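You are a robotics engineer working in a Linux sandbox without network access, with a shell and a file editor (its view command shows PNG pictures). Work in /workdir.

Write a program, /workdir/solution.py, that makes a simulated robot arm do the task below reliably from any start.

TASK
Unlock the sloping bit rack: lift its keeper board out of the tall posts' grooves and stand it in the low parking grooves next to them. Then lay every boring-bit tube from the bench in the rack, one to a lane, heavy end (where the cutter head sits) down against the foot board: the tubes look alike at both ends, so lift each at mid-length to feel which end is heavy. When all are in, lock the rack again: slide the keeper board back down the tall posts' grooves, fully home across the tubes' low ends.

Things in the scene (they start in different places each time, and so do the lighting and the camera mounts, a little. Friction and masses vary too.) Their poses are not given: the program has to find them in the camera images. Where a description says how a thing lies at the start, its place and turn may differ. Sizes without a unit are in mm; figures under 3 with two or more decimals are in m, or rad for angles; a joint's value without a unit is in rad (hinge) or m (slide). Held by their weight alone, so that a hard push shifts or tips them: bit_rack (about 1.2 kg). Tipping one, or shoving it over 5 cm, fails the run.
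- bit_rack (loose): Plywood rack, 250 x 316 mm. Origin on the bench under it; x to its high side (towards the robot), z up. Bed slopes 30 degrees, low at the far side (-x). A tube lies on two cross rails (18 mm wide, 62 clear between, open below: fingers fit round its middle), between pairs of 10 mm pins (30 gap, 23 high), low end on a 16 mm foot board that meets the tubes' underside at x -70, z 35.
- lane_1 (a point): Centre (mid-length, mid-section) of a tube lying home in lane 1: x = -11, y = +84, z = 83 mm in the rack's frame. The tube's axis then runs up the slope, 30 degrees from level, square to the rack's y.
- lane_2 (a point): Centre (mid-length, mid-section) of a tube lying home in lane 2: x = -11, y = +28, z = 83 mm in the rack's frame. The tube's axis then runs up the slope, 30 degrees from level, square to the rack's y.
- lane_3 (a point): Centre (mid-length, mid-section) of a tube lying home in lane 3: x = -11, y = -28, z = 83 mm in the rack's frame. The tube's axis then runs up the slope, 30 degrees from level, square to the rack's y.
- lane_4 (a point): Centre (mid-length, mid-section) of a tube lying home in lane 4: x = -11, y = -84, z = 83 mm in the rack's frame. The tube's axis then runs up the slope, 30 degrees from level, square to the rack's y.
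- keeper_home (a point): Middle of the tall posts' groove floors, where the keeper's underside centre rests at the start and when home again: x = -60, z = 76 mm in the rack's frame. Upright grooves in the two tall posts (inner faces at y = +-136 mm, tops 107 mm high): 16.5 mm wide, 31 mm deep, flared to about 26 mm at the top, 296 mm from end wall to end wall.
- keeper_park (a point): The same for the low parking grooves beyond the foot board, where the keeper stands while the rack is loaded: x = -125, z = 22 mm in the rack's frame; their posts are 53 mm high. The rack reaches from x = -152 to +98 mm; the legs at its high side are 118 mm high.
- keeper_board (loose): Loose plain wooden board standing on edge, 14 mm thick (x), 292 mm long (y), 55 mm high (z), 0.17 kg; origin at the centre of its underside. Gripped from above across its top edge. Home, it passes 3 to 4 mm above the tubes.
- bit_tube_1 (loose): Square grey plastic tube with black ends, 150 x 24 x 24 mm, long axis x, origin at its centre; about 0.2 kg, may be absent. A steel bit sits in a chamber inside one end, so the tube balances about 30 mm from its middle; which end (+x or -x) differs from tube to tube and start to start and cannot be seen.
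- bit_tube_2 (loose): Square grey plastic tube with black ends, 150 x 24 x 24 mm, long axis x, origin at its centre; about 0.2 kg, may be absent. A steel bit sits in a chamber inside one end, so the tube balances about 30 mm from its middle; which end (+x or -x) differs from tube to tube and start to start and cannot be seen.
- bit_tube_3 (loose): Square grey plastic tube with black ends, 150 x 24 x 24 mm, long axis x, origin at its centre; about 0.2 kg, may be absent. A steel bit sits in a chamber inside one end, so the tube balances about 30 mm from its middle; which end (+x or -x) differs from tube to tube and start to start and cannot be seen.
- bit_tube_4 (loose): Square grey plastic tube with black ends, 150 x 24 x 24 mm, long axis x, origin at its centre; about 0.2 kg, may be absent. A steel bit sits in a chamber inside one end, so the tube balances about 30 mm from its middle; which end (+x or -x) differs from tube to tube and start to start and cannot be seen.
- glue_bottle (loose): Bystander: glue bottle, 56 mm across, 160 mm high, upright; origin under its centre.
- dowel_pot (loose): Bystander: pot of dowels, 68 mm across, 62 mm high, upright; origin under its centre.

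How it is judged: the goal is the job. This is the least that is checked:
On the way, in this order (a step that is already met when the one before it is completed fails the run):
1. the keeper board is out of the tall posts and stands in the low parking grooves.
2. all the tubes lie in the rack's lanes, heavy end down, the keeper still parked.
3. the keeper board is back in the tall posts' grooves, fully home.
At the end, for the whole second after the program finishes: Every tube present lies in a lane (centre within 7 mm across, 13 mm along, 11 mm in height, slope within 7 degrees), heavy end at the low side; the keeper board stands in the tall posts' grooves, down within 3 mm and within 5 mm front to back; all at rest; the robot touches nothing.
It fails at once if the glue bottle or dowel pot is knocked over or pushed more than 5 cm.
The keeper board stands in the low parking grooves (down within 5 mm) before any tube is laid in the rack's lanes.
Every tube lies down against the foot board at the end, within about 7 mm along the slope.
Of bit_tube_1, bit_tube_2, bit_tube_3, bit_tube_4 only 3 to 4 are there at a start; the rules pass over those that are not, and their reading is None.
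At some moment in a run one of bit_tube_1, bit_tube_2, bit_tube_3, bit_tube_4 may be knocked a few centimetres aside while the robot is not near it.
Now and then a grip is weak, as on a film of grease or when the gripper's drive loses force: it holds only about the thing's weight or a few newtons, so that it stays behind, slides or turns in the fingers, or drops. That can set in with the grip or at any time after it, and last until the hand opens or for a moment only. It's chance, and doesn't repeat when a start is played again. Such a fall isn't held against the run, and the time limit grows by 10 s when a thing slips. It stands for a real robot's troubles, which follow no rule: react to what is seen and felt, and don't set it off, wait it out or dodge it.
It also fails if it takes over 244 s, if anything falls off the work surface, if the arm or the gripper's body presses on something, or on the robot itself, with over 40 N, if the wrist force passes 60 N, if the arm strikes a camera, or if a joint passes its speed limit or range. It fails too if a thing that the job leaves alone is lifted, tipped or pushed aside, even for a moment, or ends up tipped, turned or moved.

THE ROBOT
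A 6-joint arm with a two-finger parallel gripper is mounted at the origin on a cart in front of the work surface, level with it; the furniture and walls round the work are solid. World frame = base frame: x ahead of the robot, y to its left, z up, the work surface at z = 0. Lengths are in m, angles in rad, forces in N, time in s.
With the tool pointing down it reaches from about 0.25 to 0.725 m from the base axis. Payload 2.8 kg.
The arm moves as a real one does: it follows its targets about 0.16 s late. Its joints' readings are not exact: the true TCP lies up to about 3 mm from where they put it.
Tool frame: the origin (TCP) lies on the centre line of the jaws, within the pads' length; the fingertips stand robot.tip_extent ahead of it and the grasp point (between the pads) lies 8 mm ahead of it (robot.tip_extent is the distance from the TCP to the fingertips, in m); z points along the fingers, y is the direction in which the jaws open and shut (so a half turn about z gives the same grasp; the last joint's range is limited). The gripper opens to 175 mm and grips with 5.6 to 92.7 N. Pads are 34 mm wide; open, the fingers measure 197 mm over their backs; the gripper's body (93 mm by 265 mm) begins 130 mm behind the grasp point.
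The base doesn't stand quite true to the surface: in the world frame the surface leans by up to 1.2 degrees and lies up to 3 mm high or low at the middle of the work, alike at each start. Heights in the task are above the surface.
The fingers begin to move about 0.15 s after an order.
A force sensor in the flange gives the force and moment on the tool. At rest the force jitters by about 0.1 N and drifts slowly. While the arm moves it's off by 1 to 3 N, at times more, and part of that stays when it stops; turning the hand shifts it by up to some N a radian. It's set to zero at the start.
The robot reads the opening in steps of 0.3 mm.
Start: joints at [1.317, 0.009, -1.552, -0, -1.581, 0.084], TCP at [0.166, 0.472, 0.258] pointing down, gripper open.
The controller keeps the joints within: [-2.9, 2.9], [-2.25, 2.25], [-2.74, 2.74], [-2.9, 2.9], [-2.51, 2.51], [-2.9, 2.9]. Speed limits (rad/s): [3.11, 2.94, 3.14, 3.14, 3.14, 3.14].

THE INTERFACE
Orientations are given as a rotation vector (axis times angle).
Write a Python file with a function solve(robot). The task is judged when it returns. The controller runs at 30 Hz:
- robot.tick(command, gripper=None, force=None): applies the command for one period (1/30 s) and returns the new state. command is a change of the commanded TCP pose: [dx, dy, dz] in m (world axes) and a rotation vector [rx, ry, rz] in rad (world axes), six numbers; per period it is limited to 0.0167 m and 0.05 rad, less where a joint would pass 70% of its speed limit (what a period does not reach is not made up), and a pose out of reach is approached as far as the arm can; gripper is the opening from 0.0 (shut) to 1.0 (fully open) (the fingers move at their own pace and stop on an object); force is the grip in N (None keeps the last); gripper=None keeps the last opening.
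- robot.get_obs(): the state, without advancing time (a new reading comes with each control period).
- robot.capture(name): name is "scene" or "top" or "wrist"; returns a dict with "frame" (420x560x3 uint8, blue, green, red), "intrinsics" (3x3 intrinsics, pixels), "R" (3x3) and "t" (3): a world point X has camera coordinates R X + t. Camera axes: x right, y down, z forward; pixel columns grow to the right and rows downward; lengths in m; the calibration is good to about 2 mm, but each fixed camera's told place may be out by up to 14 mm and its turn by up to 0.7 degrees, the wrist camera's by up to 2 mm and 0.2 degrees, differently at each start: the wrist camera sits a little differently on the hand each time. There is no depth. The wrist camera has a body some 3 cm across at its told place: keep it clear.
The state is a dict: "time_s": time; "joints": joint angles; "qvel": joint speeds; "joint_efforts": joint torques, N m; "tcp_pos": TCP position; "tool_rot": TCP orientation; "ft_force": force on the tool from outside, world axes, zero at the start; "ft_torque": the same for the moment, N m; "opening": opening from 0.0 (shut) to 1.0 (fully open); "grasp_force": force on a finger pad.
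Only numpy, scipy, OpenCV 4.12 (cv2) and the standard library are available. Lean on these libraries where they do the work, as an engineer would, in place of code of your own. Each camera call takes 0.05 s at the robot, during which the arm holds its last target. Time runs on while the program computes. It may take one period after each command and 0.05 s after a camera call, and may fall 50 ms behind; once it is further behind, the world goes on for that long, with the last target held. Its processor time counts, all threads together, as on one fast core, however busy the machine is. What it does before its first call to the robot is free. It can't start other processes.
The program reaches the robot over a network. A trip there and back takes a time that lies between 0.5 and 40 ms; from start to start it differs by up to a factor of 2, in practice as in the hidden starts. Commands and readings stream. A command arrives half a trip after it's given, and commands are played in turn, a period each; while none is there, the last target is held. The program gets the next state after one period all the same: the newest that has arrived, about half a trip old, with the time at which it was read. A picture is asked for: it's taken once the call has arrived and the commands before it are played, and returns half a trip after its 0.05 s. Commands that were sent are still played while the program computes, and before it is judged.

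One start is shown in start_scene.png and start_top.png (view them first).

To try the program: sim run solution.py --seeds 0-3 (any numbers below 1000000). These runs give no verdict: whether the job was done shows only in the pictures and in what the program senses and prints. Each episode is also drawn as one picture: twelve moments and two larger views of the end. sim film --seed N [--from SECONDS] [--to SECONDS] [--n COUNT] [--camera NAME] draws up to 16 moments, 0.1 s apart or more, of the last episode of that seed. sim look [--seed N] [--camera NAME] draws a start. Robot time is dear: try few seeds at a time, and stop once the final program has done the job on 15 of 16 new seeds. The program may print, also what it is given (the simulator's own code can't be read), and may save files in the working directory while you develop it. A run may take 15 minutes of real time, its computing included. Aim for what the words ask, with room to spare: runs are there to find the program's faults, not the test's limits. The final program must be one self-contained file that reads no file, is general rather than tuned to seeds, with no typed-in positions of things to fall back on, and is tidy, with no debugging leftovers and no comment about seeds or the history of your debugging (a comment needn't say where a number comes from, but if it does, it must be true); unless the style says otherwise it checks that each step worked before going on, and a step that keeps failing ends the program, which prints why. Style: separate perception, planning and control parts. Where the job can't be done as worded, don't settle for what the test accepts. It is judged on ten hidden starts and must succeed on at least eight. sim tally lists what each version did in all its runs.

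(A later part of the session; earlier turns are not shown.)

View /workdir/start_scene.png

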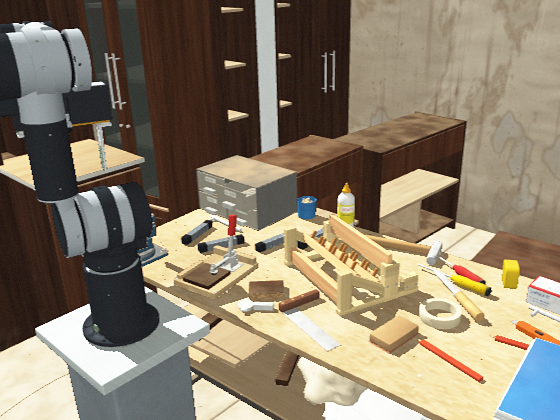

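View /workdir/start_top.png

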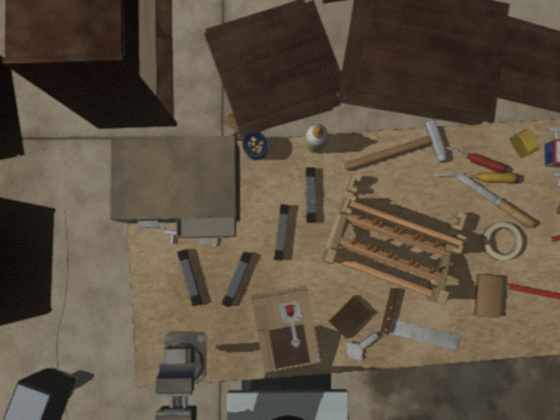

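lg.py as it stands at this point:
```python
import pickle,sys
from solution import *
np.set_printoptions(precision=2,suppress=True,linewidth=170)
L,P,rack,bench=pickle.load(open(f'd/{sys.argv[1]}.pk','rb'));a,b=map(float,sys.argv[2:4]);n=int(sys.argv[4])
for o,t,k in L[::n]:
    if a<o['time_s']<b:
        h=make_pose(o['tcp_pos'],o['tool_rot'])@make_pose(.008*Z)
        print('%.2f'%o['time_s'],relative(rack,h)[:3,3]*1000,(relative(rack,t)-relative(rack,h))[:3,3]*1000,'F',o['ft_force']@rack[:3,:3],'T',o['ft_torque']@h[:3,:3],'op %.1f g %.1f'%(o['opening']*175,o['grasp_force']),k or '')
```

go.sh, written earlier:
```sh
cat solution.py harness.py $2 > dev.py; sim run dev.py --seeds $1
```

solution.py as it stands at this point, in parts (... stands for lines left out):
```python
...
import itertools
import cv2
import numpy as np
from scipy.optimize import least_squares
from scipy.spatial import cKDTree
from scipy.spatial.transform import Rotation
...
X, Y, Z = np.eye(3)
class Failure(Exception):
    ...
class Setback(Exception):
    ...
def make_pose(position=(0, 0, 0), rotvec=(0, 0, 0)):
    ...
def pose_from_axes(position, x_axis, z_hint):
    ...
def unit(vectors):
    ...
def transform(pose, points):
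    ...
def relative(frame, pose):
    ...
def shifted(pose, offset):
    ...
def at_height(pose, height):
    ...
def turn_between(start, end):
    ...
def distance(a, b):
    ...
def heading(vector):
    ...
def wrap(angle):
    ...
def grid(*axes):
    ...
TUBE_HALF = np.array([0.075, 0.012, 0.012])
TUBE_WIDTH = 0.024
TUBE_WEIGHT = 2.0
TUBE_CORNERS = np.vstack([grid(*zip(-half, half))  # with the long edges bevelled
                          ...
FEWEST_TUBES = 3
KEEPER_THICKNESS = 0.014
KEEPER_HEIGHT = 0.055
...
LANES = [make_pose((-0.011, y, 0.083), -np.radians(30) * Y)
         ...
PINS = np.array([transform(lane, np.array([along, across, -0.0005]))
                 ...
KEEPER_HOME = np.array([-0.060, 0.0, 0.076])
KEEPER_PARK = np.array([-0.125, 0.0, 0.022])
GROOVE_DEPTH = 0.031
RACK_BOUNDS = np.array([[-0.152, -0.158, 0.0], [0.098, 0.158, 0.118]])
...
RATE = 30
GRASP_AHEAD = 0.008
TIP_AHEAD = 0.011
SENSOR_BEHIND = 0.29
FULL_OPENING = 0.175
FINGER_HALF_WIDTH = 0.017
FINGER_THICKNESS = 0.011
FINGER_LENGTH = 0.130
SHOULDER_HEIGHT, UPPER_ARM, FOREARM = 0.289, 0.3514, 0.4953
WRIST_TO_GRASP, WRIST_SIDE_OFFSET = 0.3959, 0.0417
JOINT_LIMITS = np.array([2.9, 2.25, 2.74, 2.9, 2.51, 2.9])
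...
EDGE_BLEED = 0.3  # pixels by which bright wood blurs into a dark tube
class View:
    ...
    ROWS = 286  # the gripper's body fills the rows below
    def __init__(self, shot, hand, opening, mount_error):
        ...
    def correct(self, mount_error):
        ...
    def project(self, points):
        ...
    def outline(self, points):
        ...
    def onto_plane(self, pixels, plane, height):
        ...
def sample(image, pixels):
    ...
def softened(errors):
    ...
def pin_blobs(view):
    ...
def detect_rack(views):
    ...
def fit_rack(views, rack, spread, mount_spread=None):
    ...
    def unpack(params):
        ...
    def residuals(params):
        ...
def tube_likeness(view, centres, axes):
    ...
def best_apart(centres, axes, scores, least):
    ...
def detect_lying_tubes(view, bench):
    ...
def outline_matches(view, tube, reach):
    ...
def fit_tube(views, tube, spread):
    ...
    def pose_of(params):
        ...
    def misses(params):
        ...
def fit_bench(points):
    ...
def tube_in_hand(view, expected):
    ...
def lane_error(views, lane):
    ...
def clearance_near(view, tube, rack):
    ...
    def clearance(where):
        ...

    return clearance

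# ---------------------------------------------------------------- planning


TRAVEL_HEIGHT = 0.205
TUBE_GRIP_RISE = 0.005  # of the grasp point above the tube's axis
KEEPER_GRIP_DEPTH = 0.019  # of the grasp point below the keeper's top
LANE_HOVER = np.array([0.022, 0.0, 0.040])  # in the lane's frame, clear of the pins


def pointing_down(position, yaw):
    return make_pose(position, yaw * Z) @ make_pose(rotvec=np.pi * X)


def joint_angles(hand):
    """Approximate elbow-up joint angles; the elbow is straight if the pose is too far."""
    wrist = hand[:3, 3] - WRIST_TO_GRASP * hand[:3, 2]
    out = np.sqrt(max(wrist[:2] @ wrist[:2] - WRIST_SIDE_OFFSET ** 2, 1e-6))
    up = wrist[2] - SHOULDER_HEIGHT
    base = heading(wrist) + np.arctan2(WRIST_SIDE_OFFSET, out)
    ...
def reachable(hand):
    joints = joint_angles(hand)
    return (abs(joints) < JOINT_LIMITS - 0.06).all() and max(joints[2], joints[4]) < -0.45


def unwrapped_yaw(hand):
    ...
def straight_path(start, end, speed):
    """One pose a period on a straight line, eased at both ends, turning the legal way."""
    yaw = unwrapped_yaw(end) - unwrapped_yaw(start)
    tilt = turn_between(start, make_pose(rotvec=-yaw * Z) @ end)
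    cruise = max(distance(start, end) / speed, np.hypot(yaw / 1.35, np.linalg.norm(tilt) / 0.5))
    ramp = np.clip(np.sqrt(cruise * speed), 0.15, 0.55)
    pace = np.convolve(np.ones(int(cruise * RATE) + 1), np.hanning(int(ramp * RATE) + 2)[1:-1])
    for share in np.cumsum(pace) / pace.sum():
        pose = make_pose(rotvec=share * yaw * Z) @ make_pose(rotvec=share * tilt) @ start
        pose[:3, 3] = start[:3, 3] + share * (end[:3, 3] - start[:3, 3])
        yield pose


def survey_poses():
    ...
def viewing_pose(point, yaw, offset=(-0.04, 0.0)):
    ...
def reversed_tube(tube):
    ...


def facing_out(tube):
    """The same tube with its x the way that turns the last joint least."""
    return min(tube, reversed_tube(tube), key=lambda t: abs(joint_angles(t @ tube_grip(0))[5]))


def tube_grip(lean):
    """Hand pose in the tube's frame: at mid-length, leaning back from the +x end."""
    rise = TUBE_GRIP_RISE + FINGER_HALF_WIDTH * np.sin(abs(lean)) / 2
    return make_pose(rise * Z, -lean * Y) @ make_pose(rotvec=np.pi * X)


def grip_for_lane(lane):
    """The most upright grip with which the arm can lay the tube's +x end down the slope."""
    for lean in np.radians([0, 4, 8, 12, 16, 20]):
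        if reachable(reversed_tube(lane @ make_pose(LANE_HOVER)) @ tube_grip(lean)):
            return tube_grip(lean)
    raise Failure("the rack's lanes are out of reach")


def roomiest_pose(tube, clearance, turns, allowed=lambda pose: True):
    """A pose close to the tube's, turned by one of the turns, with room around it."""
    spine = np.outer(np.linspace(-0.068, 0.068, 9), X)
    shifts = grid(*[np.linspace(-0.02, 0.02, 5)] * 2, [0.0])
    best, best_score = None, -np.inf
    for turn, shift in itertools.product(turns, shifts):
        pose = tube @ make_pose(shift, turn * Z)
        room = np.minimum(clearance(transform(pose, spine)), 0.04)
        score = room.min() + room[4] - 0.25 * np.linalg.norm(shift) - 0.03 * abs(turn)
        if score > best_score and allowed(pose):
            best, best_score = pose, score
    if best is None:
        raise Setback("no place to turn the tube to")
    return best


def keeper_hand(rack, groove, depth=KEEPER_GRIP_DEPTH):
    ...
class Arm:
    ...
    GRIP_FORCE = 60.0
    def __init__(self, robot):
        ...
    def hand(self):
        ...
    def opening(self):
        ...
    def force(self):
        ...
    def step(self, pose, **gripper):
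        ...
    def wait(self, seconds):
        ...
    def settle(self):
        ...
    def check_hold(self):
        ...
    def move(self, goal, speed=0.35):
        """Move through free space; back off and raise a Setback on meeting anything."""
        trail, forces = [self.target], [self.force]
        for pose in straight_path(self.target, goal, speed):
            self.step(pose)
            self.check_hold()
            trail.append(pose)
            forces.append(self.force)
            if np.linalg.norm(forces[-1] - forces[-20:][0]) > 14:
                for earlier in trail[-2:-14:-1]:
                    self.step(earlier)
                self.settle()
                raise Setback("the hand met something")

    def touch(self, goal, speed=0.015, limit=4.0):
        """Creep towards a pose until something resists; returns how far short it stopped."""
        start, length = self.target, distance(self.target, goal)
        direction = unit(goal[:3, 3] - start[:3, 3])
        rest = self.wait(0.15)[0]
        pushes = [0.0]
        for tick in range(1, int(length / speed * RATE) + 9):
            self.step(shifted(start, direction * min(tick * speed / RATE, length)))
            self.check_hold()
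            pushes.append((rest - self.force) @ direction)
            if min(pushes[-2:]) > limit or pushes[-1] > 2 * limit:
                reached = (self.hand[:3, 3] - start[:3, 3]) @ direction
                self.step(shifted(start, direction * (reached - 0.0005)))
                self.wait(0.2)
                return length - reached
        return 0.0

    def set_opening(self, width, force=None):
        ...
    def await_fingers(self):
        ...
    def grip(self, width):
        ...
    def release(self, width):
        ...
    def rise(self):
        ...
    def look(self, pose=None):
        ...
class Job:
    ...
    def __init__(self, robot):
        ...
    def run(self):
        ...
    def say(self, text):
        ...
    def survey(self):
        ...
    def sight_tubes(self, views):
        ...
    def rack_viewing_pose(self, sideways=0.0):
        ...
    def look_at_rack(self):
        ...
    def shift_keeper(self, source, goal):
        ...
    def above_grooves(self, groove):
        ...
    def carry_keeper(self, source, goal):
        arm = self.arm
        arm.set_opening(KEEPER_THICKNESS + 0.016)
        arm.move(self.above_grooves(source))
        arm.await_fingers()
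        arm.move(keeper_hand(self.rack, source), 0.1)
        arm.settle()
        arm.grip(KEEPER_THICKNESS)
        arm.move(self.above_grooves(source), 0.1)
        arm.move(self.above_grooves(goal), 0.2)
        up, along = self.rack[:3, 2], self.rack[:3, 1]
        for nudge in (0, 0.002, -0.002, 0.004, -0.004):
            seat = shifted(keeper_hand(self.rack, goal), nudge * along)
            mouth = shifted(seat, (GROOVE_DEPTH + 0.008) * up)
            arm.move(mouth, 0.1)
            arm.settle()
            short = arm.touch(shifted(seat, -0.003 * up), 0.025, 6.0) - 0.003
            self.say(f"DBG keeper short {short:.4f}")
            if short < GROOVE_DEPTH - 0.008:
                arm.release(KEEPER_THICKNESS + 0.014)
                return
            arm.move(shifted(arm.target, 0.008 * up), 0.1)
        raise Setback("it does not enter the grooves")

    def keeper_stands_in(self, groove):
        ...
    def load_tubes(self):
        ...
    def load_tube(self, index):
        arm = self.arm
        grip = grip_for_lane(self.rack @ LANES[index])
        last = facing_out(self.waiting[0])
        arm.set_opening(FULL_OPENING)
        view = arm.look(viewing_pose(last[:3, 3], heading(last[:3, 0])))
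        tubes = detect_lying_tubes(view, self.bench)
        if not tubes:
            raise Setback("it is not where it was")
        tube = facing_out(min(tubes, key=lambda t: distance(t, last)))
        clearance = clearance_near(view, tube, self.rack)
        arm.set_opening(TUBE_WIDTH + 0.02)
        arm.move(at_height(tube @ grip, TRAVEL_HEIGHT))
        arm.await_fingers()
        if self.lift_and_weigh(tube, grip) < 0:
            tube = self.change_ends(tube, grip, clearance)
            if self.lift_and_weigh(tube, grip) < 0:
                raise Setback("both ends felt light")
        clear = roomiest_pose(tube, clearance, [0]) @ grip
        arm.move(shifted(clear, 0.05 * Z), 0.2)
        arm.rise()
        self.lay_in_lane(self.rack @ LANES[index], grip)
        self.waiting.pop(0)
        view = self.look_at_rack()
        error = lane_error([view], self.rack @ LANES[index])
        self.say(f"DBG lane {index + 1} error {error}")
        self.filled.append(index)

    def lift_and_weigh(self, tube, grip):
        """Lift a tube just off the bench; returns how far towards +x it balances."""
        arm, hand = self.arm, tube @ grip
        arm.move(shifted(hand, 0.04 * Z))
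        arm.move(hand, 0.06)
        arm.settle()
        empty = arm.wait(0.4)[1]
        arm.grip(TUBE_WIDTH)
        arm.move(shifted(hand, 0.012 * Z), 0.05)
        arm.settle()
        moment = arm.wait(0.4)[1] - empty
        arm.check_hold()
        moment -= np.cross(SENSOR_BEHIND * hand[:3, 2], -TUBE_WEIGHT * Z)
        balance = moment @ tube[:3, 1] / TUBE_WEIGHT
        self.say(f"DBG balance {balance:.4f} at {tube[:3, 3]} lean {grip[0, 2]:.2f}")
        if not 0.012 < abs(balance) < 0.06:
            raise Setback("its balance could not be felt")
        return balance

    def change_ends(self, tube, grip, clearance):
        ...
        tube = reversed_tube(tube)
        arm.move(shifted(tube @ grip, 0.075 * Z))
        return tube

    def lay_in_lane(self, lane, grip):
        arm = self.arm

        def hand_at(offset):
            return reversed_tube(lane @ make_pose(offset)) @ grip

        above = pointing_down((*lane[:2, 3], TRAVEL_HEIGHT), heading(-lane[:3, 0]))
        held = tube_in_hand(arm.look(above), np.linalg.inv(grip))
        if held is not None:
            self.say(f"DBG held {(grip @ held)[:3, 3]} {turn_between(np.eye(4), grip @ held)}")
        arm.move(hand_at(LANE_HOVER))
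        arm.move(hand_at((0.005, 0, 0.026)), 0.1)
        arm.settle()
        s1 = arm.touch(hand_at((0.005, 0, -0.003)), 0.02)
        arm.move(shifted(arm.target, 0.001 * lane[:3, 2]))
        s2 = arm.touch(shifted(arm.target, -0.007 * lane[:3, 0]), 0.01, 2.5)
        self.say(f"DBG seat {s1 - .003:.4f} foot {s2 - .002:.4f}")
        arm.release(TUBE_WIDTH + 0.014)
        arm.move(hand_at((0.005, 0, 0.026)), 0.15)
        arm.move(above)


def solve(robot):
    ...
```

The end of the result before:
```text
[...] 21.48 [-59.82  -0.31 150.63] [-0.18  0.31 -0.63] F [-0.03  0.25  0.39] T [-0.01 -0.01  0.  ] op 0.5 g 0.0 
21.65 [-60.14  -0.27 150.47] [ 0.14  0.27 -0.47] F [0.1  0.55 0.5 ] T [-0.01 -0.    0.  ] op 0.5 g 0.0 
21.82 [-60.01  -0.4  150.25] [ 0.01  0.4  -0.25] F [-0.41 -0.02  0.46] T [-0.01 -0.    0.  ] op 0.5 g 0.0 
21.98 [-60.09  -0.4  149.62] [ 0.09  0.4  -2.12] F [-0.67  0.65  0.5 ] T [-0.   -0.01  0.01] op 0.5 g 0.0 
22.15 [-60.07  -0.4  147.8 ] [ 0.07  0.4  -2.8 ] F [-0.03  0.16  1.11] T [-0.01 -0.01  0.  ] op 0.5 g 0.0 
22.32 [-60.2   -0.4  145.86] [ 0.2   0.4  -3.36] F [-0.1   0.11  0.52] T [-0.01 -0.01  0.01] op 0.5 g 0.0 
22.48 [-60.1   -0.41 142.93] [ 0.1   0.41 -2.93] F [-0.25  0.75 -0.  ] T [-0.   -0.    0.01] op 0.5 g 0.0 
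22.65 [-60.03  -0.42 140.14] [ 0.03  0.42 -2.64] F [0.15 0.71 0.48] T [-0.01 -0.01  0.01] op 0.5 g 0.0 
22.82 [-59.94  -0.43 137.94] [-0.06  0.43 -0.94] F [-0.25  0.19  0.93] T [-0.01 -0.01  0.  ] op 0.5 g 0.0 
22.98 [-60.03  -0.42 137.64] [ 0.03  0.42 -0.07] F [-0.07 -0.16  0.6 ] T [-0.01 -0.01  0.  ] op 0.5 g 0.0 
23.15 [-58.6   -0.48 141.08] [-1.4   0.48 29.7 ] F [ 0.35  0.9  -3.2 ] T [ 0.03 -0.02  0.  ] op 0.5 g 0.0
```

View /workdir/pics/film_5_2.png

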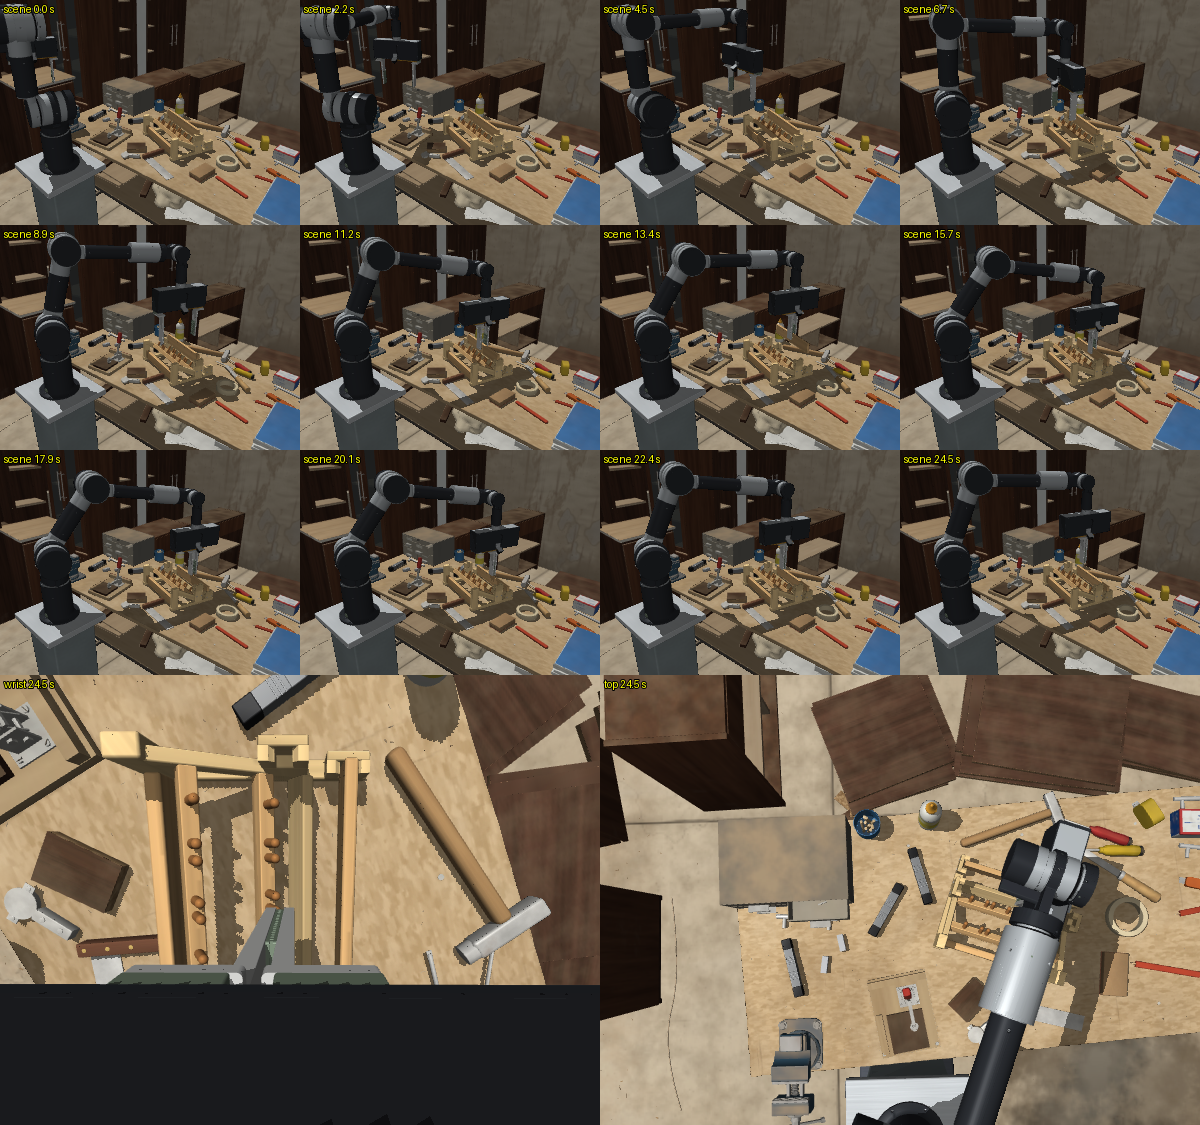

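```bash
cd /workdir; python3 - <<'E'
s=open('solution.py').read()
s=s.replace('''                self.step(shifted(start, direction * (reached - 0.0005)))
                self.wait(0.2)
''','''                for relief in np.arange(0.0007, 0.004, 0.0002):
                    self.step(shifted(start, direction * (reached - relief)))
                    if relief > 0.0012 and (rest - self.force) @ direction < limit:
                        break
''')
s=s.replace('''"""Creep towards a pose until something resists; returns how far short it stopped."""''','''"""Creep towards a pose until resisted, then ease off; returns how far short it was."""''')
s=s.replace('''            if np.linalg.norm(forces[-1] - forces[-20:][0]) > 14:
''','''            change = forces[-1] - forces[-20:][0]
            if np.linalg.norm(change - max(change @ direction, 0) * direction) > 14:
''')
s=s.replace('''        trail, forces = [self.target], [self.force]
''','''        trail, forces = [self.target], [self.force]
        direction = unit(goal[:3, 3] - self.target[:3, 3])
''')
s=s.replace("np.clip(np.sqrt(cruise * speed), 0.15, 0.55)","np.clip(max(2 * np.sqrt(cruise * speed), abs(yaw)), 0.25, 0.6)")
open('solution.py','w').write(s)
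E
sh go.sh 1
```

```text
seed 1: ran (52.09 s, 0.45 s of it while the program computed)
  peaks (forces smoothed over 0.04 s; joint_speed as a share of its limit): {'wrist_N': 20.17, 'joint_speed': 0.45}
  printed:
     10.3 s: found the rack and 4 tubes
     19.3 s: DBG keeper short 0.0008
     22.9 s: DBG keeper proud 0.0017
     22.9 s: keeper parked
     32.7 s: tube: the hand met something
     40.9 s: tube: the hand met something
     49.1 s: tube: the hand met something
     50.8 s: stopped: loading the tubes keeps going wrong
    log 533_266
seed 1 drawn, picture: /workdir/pics/film_6_1.png
1 run
```

```bash
cd /workdir; sed -i 's/^for o,t,k/if len(sys.argv)>5: rack=np.eye(4)\nprint(bench[:3]*1000)\nfor o,t,k/' lg.py; python3 lg.py 533_266 29.5 32.8 2 w
```

```text
[[999.99   0.04  -5.25 552.07]
 [  0.04 999.91  13.39   5.03]
 [  5.25 -13.39 999.9    0.41]]
29.52 [648.61  27.31  54.97] [-0.91 -0.39 -8.3 ] F [-4.67 -0.38  0.5 ] T [ 0.02 -0.15  0.01] op 44.0 g 0.0 
29.59 [648.31  27.28  51.3 ] [-0.62 -0.37 -8.45] F [-3.51 -0.68  0.17] T [ 0.02 -0.16  0.02] op 44.0 g 0.0 
29.66 [648.02  27.25  47.28] [-0.32 -0.34 -8.23] F [-3.61 -0.29 -0.07] T [ 0.02 -0.16  0.01] op 44.0 g 0.0 
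29.73 [647.83  27.24  43.26] [-0.13 -0.32 -8.02] F [-4.63 -0.19  0.3 ] T [ 0.02 -0.16  0.02] op 44.0 g 0.0 
29.79 [647.76  27.24  39.36] [-0.07 -0.32 -7.94] F [-4.96 -0.22  0.03] T [ 0.01 -0.16  0.01] op 44.0 g 0.0 
29.86 [647.77  27.25  35.56] [-0.07 -0.33 -7.94] F [-3.75 -0.27  1.02] T [ 0.01 -0.15  0.01] op 44.0 g 0.0 
29.93 [647.79  27.26  31.79] [-0.09 -0.34 -7.86] F [-4.41 -0.7   0.95] T [ 0.01 -0.15  0.  ] op 44.0 g 0.0 
29.99 [647.79  27.26  28.06] [-0.09 -0.34 -7.18] F [-4.11 -0.03  0.05] T [ 0.02 -0.15  0.  ] op 44.0 g 0.0 
30.06 [647.72  27.26  24.55] [-0.02 -0.34 -5.58] F [-4.48 -0.52  0.75] T [ 0.01 -0.15  0.01] op 44.0 g 0.0 
30.12 [647.58  27.25  21.68] [ 0.11 -0.33 -3.46] F [-4.5   0.06  0.12] T [ 0.01 -0.15  0.02] op 44.0 g 0.0 
30.19 [647.5   27.24  19.82] [ 0.2  -0.32 -1.73] F [-4.94 -0.23 -0.47] T [ 0.01 -0.17  0.01] op 44.0 g 0.0 
30.26 [647.64  27.27  19.54] [ 0.06 -0.36 -1.45] F [-7.33 -1.13 12.03] T [ 1.45 -0.33 -0.21] op 44.0 g 0.0 
30.32 [647.81  27.3   19.56] [-0.12 -0.39 -1.46] F [-7.35 -0.3  11.59] T [ 1.5  -0.33 -0.21] op 44.0 g 0.0 
30.39 [647.95  27.32  19.56] [-0.25 -0.4  -1.46] F [-7.66 -0.05 11.71] T [ 1.5  -0.35 -0.26] op 44.0 g 0.0 
30.46 [647.97  27.32  19.56] [-0.27 -0.4  -1.47] F [-7.8  -0.02 11.73] T [ 1.53 -0.38 -0.29] op 44.0 g 0.0 
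30.52 [647.97  27.32  19.56] [-0.27 -0.4  -1.47] F [-7.56 -0.13 11.76] T [ 1.53 -0.38 -0.29] op 44.0 g 0.0 
30.59 [647.97  27.32  19.56] [-0.27 -0.4  -1.47] F [-7.83 -0.27 11.69] T [ 1.53 -0.38 -0.29] op 44.0 g 0.0 
30.66 [647.97  27.32  19.56] [-0.27 -0.4  -1.47] F [-7.51 -0.22 11.66] T [ 1.53 -0.38 -0.29] op 44.0 g 0.0 
30.73 [647.97  27.32  19.56] [-0.27 -0.4  -1.47] F [-7.46 -0.27 11.81] T [ 1.53 -0.38 -0.29] op 44.0 g 0.0 
30.79 [647.97  27.32  19.56] [-0.27 -0.4  -1.47] F [-7.71 -0.24 11.98] T [ 1.53 -0.38 -0.29] op 44.0 g 0.0 
30.86 [647.97  27.32  19.56] [-0.27 -0.4  -1.47] F [-7.46  0.03 11.93] T [ 1.52 -0.38 -0.29] op 44.0 g 0.0 
30.93 [647.97  27.32  19.56] [-0.28 -0.4  -1.47] F [-7.52 -0.05 11.85] T [ 1.53 -0.38 -0.29] op 44.0 g 0.0 
30.99 [647.97  27.32  19.56] [-0.27 -0.4  -1.46] F [-7.63 -0.41 11.81] T [ 1.52 -0.38 -0.29] op 44.0 g 0.0 
31.06 [648.02  27.33  19.56] [-0.32 -0.41 -1.47] F [-7.62  0.04 11.58] T [ 1.51 -0.36 -0.24] op 41.1 g 0.0 
31.12 [648.05  27.33  19.57] [-0.35 -0.42 -1.47] F [-7.51  0.12 11.54] T [ 1.52 -0.37 -0.27] op 28.3 g 0.0 
31.19 [648.22  27.34  19.58] [-0.52 -0.42 -1.49] F [-6.2  -0.59 11.15] T [ 1.27 -0.39 -0.03] op 23.9 g 15.0 
31.26 [648.22  27.34  19.59] [-0.52 -0.42 -1.49] F [-6.39 -0.47 11.63] T [ 1.28 -0.36 -0.02] op 23.9 g 15.0 
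31.32 [648.27  27.34  19.59] [-0.57 -0.42 -1.49] F [-6.11 -0.44 11.07] T [ 1.23 -0.36  0.01] op 23.9 g 60.0 
31.39 [648.27  27.34  19.59] [-0.58 -0.42 -1.49] F [-6.07 -0.49 11.11] T [ 1.23 -0.36  0.02] op 23.9 g 60.0 
31.46 [648.28  27.35  19.59] [-0.58 -0.43 -1.49] F [-5.85 -0.29 11.46] T [ 1.24 -0.36  0.02] op 23.9 g 60.0 
31.52 [648.28  27.34  19.59] [-0.58 -0.42 -1.49] F [-5.88 -0.58 11.1 ] T [ 1.23 -0.36  0.02] op 23.9 g 60.0 
31.59 [648.27  27.34  19.59] [-0.58 -0.42 -1.5 ] F [-5.98 -0.33 11.27] T [ 1.23 -0.36  0.02] op 23.9 g 60.0 
31.66 [648.28  27.34  19.59] [-0.58 -0.42 -1.44] F [-5.99 -0.8  11.02] T [ 1.23 -0.36  0.02] op 23.9 g 60.0 
31.73 [648.28  27.35  19.59] [-0.58 -0.43 -0.63] F [-6.15 -0.88 11.25] T [ 1.23 -0.36  0.02] op 23.9 g 60.0 
31.79 [648.28  27.34  19.59] [-0.58 -0.42  1.56] F [-6.   -0.7  11.36] T [ 1.23 -0.36  0.02] op 23.9 g 60.0 
31.86 [648.28  27.34  19.59] [-0.58 -0.42  4.5 ] F [-6.43 -0.76 11.18] T [ 1.23 -0.36  0.02] op 23.9 g 60.0 
31.93 [648.02  27.31  19.66] [-0.33 -0.39  7.38] F [-3.18 -0.1  -1.35] T [ 0.19 -0.05  0.06] op 23.9 g 60.0 
31.99 [646.24  27.1   20.35] [ 1.46 -0.18  8.88] F [-5.26 -0.52 -3.08] T [ 0.03 -0.32  0.01] op 23.9 g 60.0 
32.06 [645.64  27.04  22.81] [ 2.06 -0.12  6.42] F [-4.89 -0.64 -2.62] T [ 0.03 -0.3   0.01] op 23.9 g 60.0 
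32.12 [646.65  27.14  25.82] [ 1.05 -0.22  1.22] F [-4.56 -0.98 -2.02] T [ 0.02 -0.24  0.02] op 23.9 g 60.0 
32.19 [647.53  27.23  27.17] [ 0.17 -0.32 -3.08] F [-4.35 -0.62 -1.15] T [ 0.01 -0.16  0.01] op 23.9 g 60.0 
32.26 [647.51  27.23  27.16] [ 0.19 -0.32 -6.01] F [-4.4  -0.47 -1.82] T [ 0.01 -0.18  0.01] op 23.9 g 60.0 
32.33 [648.35  27.33  26.94] [-0.66 -0.41 -7.99] F [-5.61 -0.44 -1.5 ] T [ 0.03 -0.27  0.01] op 23.9 g 60.0 
32.39 [649.47  27.45  25.39] [-1.77 -0.54 -7.24] F [-3.91 -0.18 -2.01] T [ 0.01 -0.17  0.01] op 23.9 g 60.0 
32.46 [649.04  27.41  22.83] [-1.34 -0.49 -4.74] F [-5.05  0.05 -1.58] T [ 0.01 -0.23  0.01] op 23.9 g 60.0 
32.52 [648.26  27.33  20.76] [-0.56 -0.41 -2.66] F [-4.66 -0.52 -2.06] T [ 0.02 -0.27  0.  ] op 23.9 g 60.0 
32.59 [647.94  27.29  19.71] [-0.24 -0.37 -1.62] F [-5.08 -0.9  -2.17] T [ 0.08 -0.25  0.02] op 23.9 g 60.0 
32.66 [648.03  27.31  19.63] [-0.33 -0.39 -1.53] F [-6.01 -1.35  4.06] T [ 0.64 -0.31 -0.1 ] op 23.9 g 60.0 
32.73 [648.11  27.32  19.63] [-0.41 -0.4  -1.54] F [-6.3  -0.87  3.81] T [ 0.69 -0.33 -0.12] op 23.9 g 60.0 {'gripper': 0.2285714285714286, 'force': None}
32.79 [648.23  27.34  19.64] [-0.54 -0.42 -1.54] F [-6.61 -0.66  3.44] T [ 0.68 -0.34 -0.11] op 23.9 g 60.0
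```

```bash
cd /workdir; cat > ed.py <<'E'
class Ed:
    def __init__(s,f='solution.py'): s.f=f; s.s=open(f).read()
    def rep(s,a,b):
        assert s.s.count(a)==1,(s.s.count(a),a); s.s=s.s.replace(a,b)
    def span(s,a,b,new):
        i=s.s.index(a); j=s.s.index(b,i); s.s=s.s[:i]+new+s.s[j:]
    def save(s): open(s.f,'w').write(s.s)
E
python3 - <<'E'
from ed import Ed
e=Ed()
e.span('TUBE_GRIP_RISE =','\n\ndef pointing_down','''KEEPER_GRIP_DEPTH = 0.019  # of the grasp point below the keeper's top
# The hand in a tube's frame: at mid-length and high up, so that its wide body clears the clutter.
TUBE_GRIP = make_pose(0.012 * Z, np.pi * X)
# A tube's way into a lane, as offsets in the lane's frame.
LANE_HOVER = (0.030, 0.0, 0.045)
LANE_MOUTH = (0.010, 0.0, 0.028)
LANE_SEAT = (0.004, 0.0, -0.003)
''')
e.rep('t @ tube_grip(0)','t @ TUBE_GRIP')
e.span('def tube_grip(','def roomiest','''def lane_approach(lane, held):
    """Hand poses that bring a held tube's +x end down a lane: hover, mouth and seat.

    Where the full tilt is out of reach, the tube meets the upper rail slightly flatter
    and settles on the lower one, between its pins, as it is let go.
    """
    rail = make_pose((0.031, 0, -TUBE_HALF[2]))
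    for flatter in np.radians(np.arange(11)):
        tube = reversed_tube(rail @ make_pose(rotvec=flatter * Y) @ np.linalg.inv(rail))
        hands = [lane @ make_pose(offset) @ tube @ np.linalg.inv(held)
                 for offset in (LANE_HOVER, LANE_MOUTH, LANE_SEAT)]
        if all(map(reachable, hands)):
            print("DBG flatter", np.degrees(flatter))
            return hands
    raise Setback("the lane is out of reach")


''')
e.rep('joints[4]) < -0.45','joints[4]) < -0.38')
e.rep('''        grip = grip_for_lane(self.rack @ LANES[index])
''','''        grip = TUBE_GRIP
''')
e.rep('''        arm.move(shifted(hand, 0.04 * Z))
        arm.move(hand, 0.06)
        arm.settle()
''','''        arm.move(shifted(hand, 0.012 * Z), 0.2)
        arm.settle()
        short = arm.touch(hand, 0.02)
        if short:
            self.say(f"DBG CONTACT {short}")
            hand = shifted(hand, (short + 0.002) * Z)
            arm.move(hand)
        arm.settle()
''')
e.span('''        def hand_at(''','        above =','')
e.span('        arm.move(hand_at(LANE_HOVER','        arm.move(shifted(arm.target, 0.001','''        hover, mouth, seat = lane_approach(lane, np.linalg.inv(grip))
        arm.move(hover)
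        arm.move(mouth, 0.08)
        arm.settle()
        s1 = arm.touch(seat, 0.02)
''')
e.rep('arm.move(hand_at((0.005, 0, 0.026)), 0.15)','arm.move(mouth, 0.1)')
e.save()
E
sh go.sh 1
```

```text
seed 1: ran (138.82 s, 0.56 s of it while the program computed)
  peaks (forces smoothed over 0.04 s; joint_speed as a share of its limit): {'wrist_N': 21.37, 'joint_speed': 0.45}
  printed:
     10.3 s: found the rack and 4 tubes
     19.3 s: DBG keeper short 0.0008
     23.0 s: DBG keeper proud 0.0017
     23.0 s: keeper parked
     33.6 s: DBG balance 0.0300 at [0.6477 0.0268 0.0125] lean 0.00
     36.8 s: DBG held [-0.0024  0.0005 -0.0002] [0.0001 0.1016 0.0007]
    DBG flatter 1.0
     42.5 s: DBG seat -0.0030 foot 0.0005
     46.3 s: DBG lane 3 error [-0.0025 -0.0009 -0.002 ]
     54.6 s: DBG balance 0.0386 at [0.5664 0.0769 0.0114] lean 0.00
     58.1 s: DBG held [-0.0024  0.0005 -0.0002] [0.0001 0.0923 0.0007]
    DBG flatter 1.0
     63.8 s: DBG seat -0.0030 foot 0.0006
     67.6 s: DBG lane 2 error [-0.0024 -0.0004 -0.0015]
     76.2 s: DBG balance -0.0266 at [0.4594 0.1838 0.0094] lean 0.00
     86.0 s: DBG balance 0.0310 at [0.4392 0.1741 0.0094] lean 0.00
     91.0 s: DBG held [-0.001   0.0004 -0.0002] [0.0001 0.0903 0.0007]
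    DBG flatter 1.0
     96.6 s: DBG seat -0.0030 foot 0.0015
    100.6 s: DBG lane 4 error [-0.0019 -0.0012 -0.0018]
    109.7 s: DBG balance 0.0348 at [0.4138 0.3351 0.0071] lean 0.00
    114.2 s: DBG held [-0.0007  0.0005 -0.0001] [0.     0.0663 0.0006]
    DBG flatter 2.0
    119.8 s: DBG seat -0.0030 foot 0.0016
    123.7 s: DBG lane 1 error [-0.0024  0.0005 -0.0019]
    133.9 s: DBG keeper short 0.0006
    137.1 s: DBG keeper proud 0.0016
    137.4 s: done: 4 tubes racked, keeper home
    log 533_266
seed 1 drawn, picture: /workdir/pics/film_7_1.png
1 run
```

View /workdir/pics/film_7_1.png

```bash
cd /workdir; python3 lg.py 533_266 39.3 43.3 3;  python3 -c "
import pickle,cv2,numpy as np
L,P,_,_=pickle.load(open('d/533_266.pk','rb'))
I=[cv2.resize(p[0]['frame'][:295],None,fx=1.6,fy=1.6) for p in P]
cv2.imwrite('m.png',np.vstack([np.hstack([I[9],I[15]]),np.hstack([I[18],I[19]])]))"
```

View /workdir/m.png

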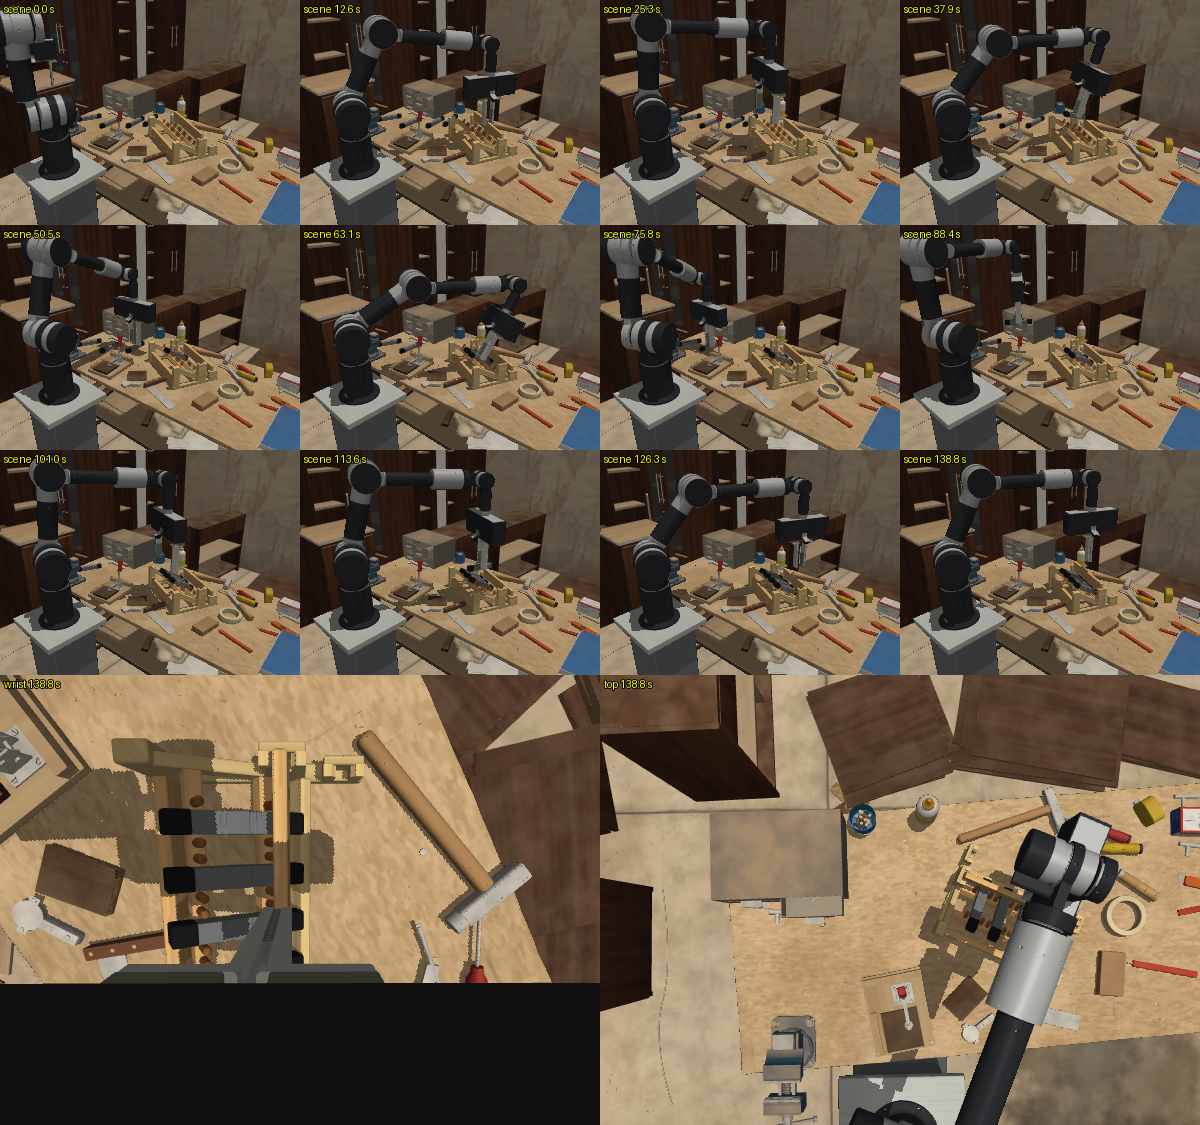

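```text
[[999.99   0.04  -5.25 552.07]
 [  0.04 999.91  13.39   5.03]
 [  5.25 -13.39 999.9    0.41]]
39.31 [-21.91 -28.49 123.91] [-0.33  0.49 -0.59] F [ 5.11  1.17 -0.43] T [-0.01  1.16  0.04] op 23.7 g 60.0 
39.41 [-22.04 -28.49 123.87] [-0.2   0.49 -0.55] F [ 5.13  1.32 -0.39] T [-0.01  1.16  0.05] op 23.7 g 60.0 
39.51 [-22.1  -28.5  123.84] [-0.14  0.5  -0.52] F [ 4.93  1.49 -0.53] T [-0.01  1.15  0.04] op 23.7 g 60.0 
39.61 [-22.45 -28.53 123.65] [ 0.86  0.53 -2.22] F [ 4.82  1.01 -0.24] T [-0.01  1.13  0.04] op 23.7 g 60.0 
39.71 [-22.5  -28.57 121.64] [ 1.56  0.57 -2.11] F [ 5.04  1.47 -0.64] T [-0.01  1.18  0.05] op 23.7 g 60.0 
39.81 [-21.3  -28.55 119.43] [ 1.02  0.55 -1.78] F [ 4.83  0.84 -0.68] T [-0.    1.16  0.04] op 23.7 g 60.0 
39.91 [-20.49 -28.54 118.08] [ 0.86  0.54 -2.32] F [ 4.4   1.94 -0.78] T [-0.01  1.15  0.05] op 23.7 g 60.0 
40.01 [-19.89 -28.55 116.72] [ 0.91  0.55 -2.85] F [ 4.88  1.74 -1.04] T [-0.01  1.15  0.05] op 23.7 g 60.0 
40.11 [-19.23 -28.56 115.01] [ 0.91  0.56 -3.04] F [ 4.97  1.7  -0.66] T [-0.01  1.17  0.04] op 23.7 g 60.0 
40.21 [-18.56 -28.33 113.15] [ 0.89  0.33 -3.06] F [ 5.46  1.23 -0.12] T [-0.01  1.16  0.05] op 23.7 g 60.0 
40.31 [-17.89 -28.24 111.25] [ 0.87  0.24 -3.06] F [ 4.58  1.17 -0.64] T [-0.01  1.15  0.05] op 23.7 g 60.0 
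40.41 [-17.23 -28.16 109.37] [ 0.86  0.16 -3.06] F [ 4.5   1.41 -0.01] T [-0.01  1.16  0.04] op 23.7 g 60.0 
40.51 [-16.58 -28.1  107.49] [ 0.86  0.1  -3.07] F [ 4.61  1.1  -0.77] T [-0.01  1.16  0.05] op 23.7 g 60.0 
40.61 [-15.92 -28.06 105.6 ] [ 0.86  0.06 -3.08] F [ 4.22  1.47 -0.44] T [-0.01  1.17  0.04] op 23.7 g 60.0 
40.71 [-15.27 -28.02 103.71] [ 0.86  0.02 -3.08] F [ 4.73  1.52 -0.87] T [-0.01  1.16  0.05] op 23.7 g 60.0 
40.81 [-14.62 -27.99 101.82] [ 0.86 -0.01 -3.08] F [ 4.74  1.15 -0.51] T [-0.    1.16  0.03] op 23.7 g 60.0 
40.91 [-13.96 -27.95  99.93] [ 0.86 -0.05 -3.08] F [4.4  0.96 0.23] T [-0.01  1.17  0.04] op 23.7 g 60.0 
41.01 [-13.31 -27.93  98.04] [ 0.86 -0.07 -3.08] F [ 4.27  0.69 -0.45] T [-0.    1.17  0.05] op 23.7 g 60.0 
41.11 [-12.66 -27.9   96.15] [ 0.72 -0.1  -2.68] F [ 4.6   1.54 -0.37] T [-0.01  1.17  0.05] op 23.7 g 60.0 
41.21 [-12.05 -27.87  94.71] [ 0.12 -0.13 -1.24] F [ 4.4   1.87 -0.64] T [-0.01  1.18  0.04] op 23.7 g 60.0 
41.31 [-11.93 -27.86  94.3 ] [-0.01 -0.14 -0.83] F [4.17 1.12 0.12] T [-0.01  1.11  0.04] op 23.7 g 60.0 
41.41 [-11.99 -27.85  94.27] [-0.03 -0.15 -0.66] F [4.34 1.29 0.42] T [-0.02  1.09  0.05] op 23.7 g 60.0 
41.51 [-12.   -27.85  94.27] [-0.36 -0.15 -0.07] F [4.63 1.16 0.51] T [-0.02  1.07  0.04] op 23.7 g 60.0 
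41.61 [-12.05 -27.85  94.29] [-0.39 -0.15  0.04] F [ 4.89  1.41 -0.28] T [-0.01  1.16  0.04] op 23.7 g 60.0 
41.71 [-12.71 -27.9   94.84] [ 0.27 -0.1  -0.51] F [ 5.06  1.27 -0.4 ] T [-0.01  1.15  0.05] op 23.7 g 60.0 
41.81 [-13.51 -27.96  95.44] [ 0.21 -0.04 -1.61] F [5.2  1.98 0.07] T [-0.04  1.13  0.05] op 23.7 g 60.0 
41.91 [-14.14 -28.17  95.64] [-0.03  0.17 -2.31] F [ 5.23  1.83 -0.17] T [0.   1.12 0.04] op 23.7 g 60.0 
42.01 [-14.6  -28.3   94.72] [-0.44  0.3  -1.88] F [ 5.    1.08 -0.48] T [-0.    1.16  0.04] op 23.7 g 60.0 
42.11 [-15.11 -28.34  93.68] [-0.79  0.34 -1.34] F [ 5.1   1.67 -0.46] T [-0.01  1.17  0.05] op 23.7 g 60.0 
42.21 [-15.8  -28.37  93.  ] [-0.97  0.37 -1.16] F [ 4.99  1.62 -0.26] T [-0.    1.16  0.05] op 23.7 g 60.0 
42.31 [-16.5  -28.4   92.58] [-1.13  0.4  -1.24] F [6.34 1.59 1.22] T [-0.    0.57  0.05] op 23.7 g 60.0 
42.41 [-16.61 -28.39  92.64] [-1.89  0.39 -1.8 ] F [8.73 1.11 3.39] T [ 0.08 -0.15  0.03] op 23.7 g 60.0 
42.51 [-16.63 -28.37  92.58] [ 1.1   0.37 -0.02] F [10.11  0.59  5.64] T [ 0.11 -0.87  0.03] op 23.7 g 60.0 
42.61 [-16.01 -28.35  91.52] [0.84 0.35 1.23] F [-0.46  1.28  5.88] T [0.03 1.21 0.05] op 23.7 g 60.0 
42.71 [-15.34 -28.33  92.5 ] [0.17 0.33 0.26] F [ 5.17  1.64 -0.44] T [-0.02  1.11  0.04] op 23.7 g 60.0 
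42.81 [-14.78 -28.29  93.19] [-0.39  0.29 -0.43] F [4.55 2.14 0.56] T [-0.01  0.89  0.05] op 35.0 g 0.0 
42.91 [-14.98 -28.31  93.2 ] [-0.2   0.31 -0.44] F [4.83 2.08 0.56] T [-0.01  0.94  0.06] op 37.5 g 0.0 
43.01 [-15.02 -28.31  93.18] [-0.15  0.31 -0.42] F [4.99 2.13 0.64] T [-0.01  0.93  0.06] op 38.0 g 0.0 
43.11 [-15.07 -28.32  93.23] [-0.12  0.32 -0.43] F [5.27 1.94 0.39] T [-0.    0.93  0.06] op 38.0 g 0.0 
43.21 [-15.09 -28.32  93.3 ] [-0.49  0.32  1.21] F [5.15 1.62 0.66] T [-0.    0.93  0.05] op 38.0 g 0.0
```

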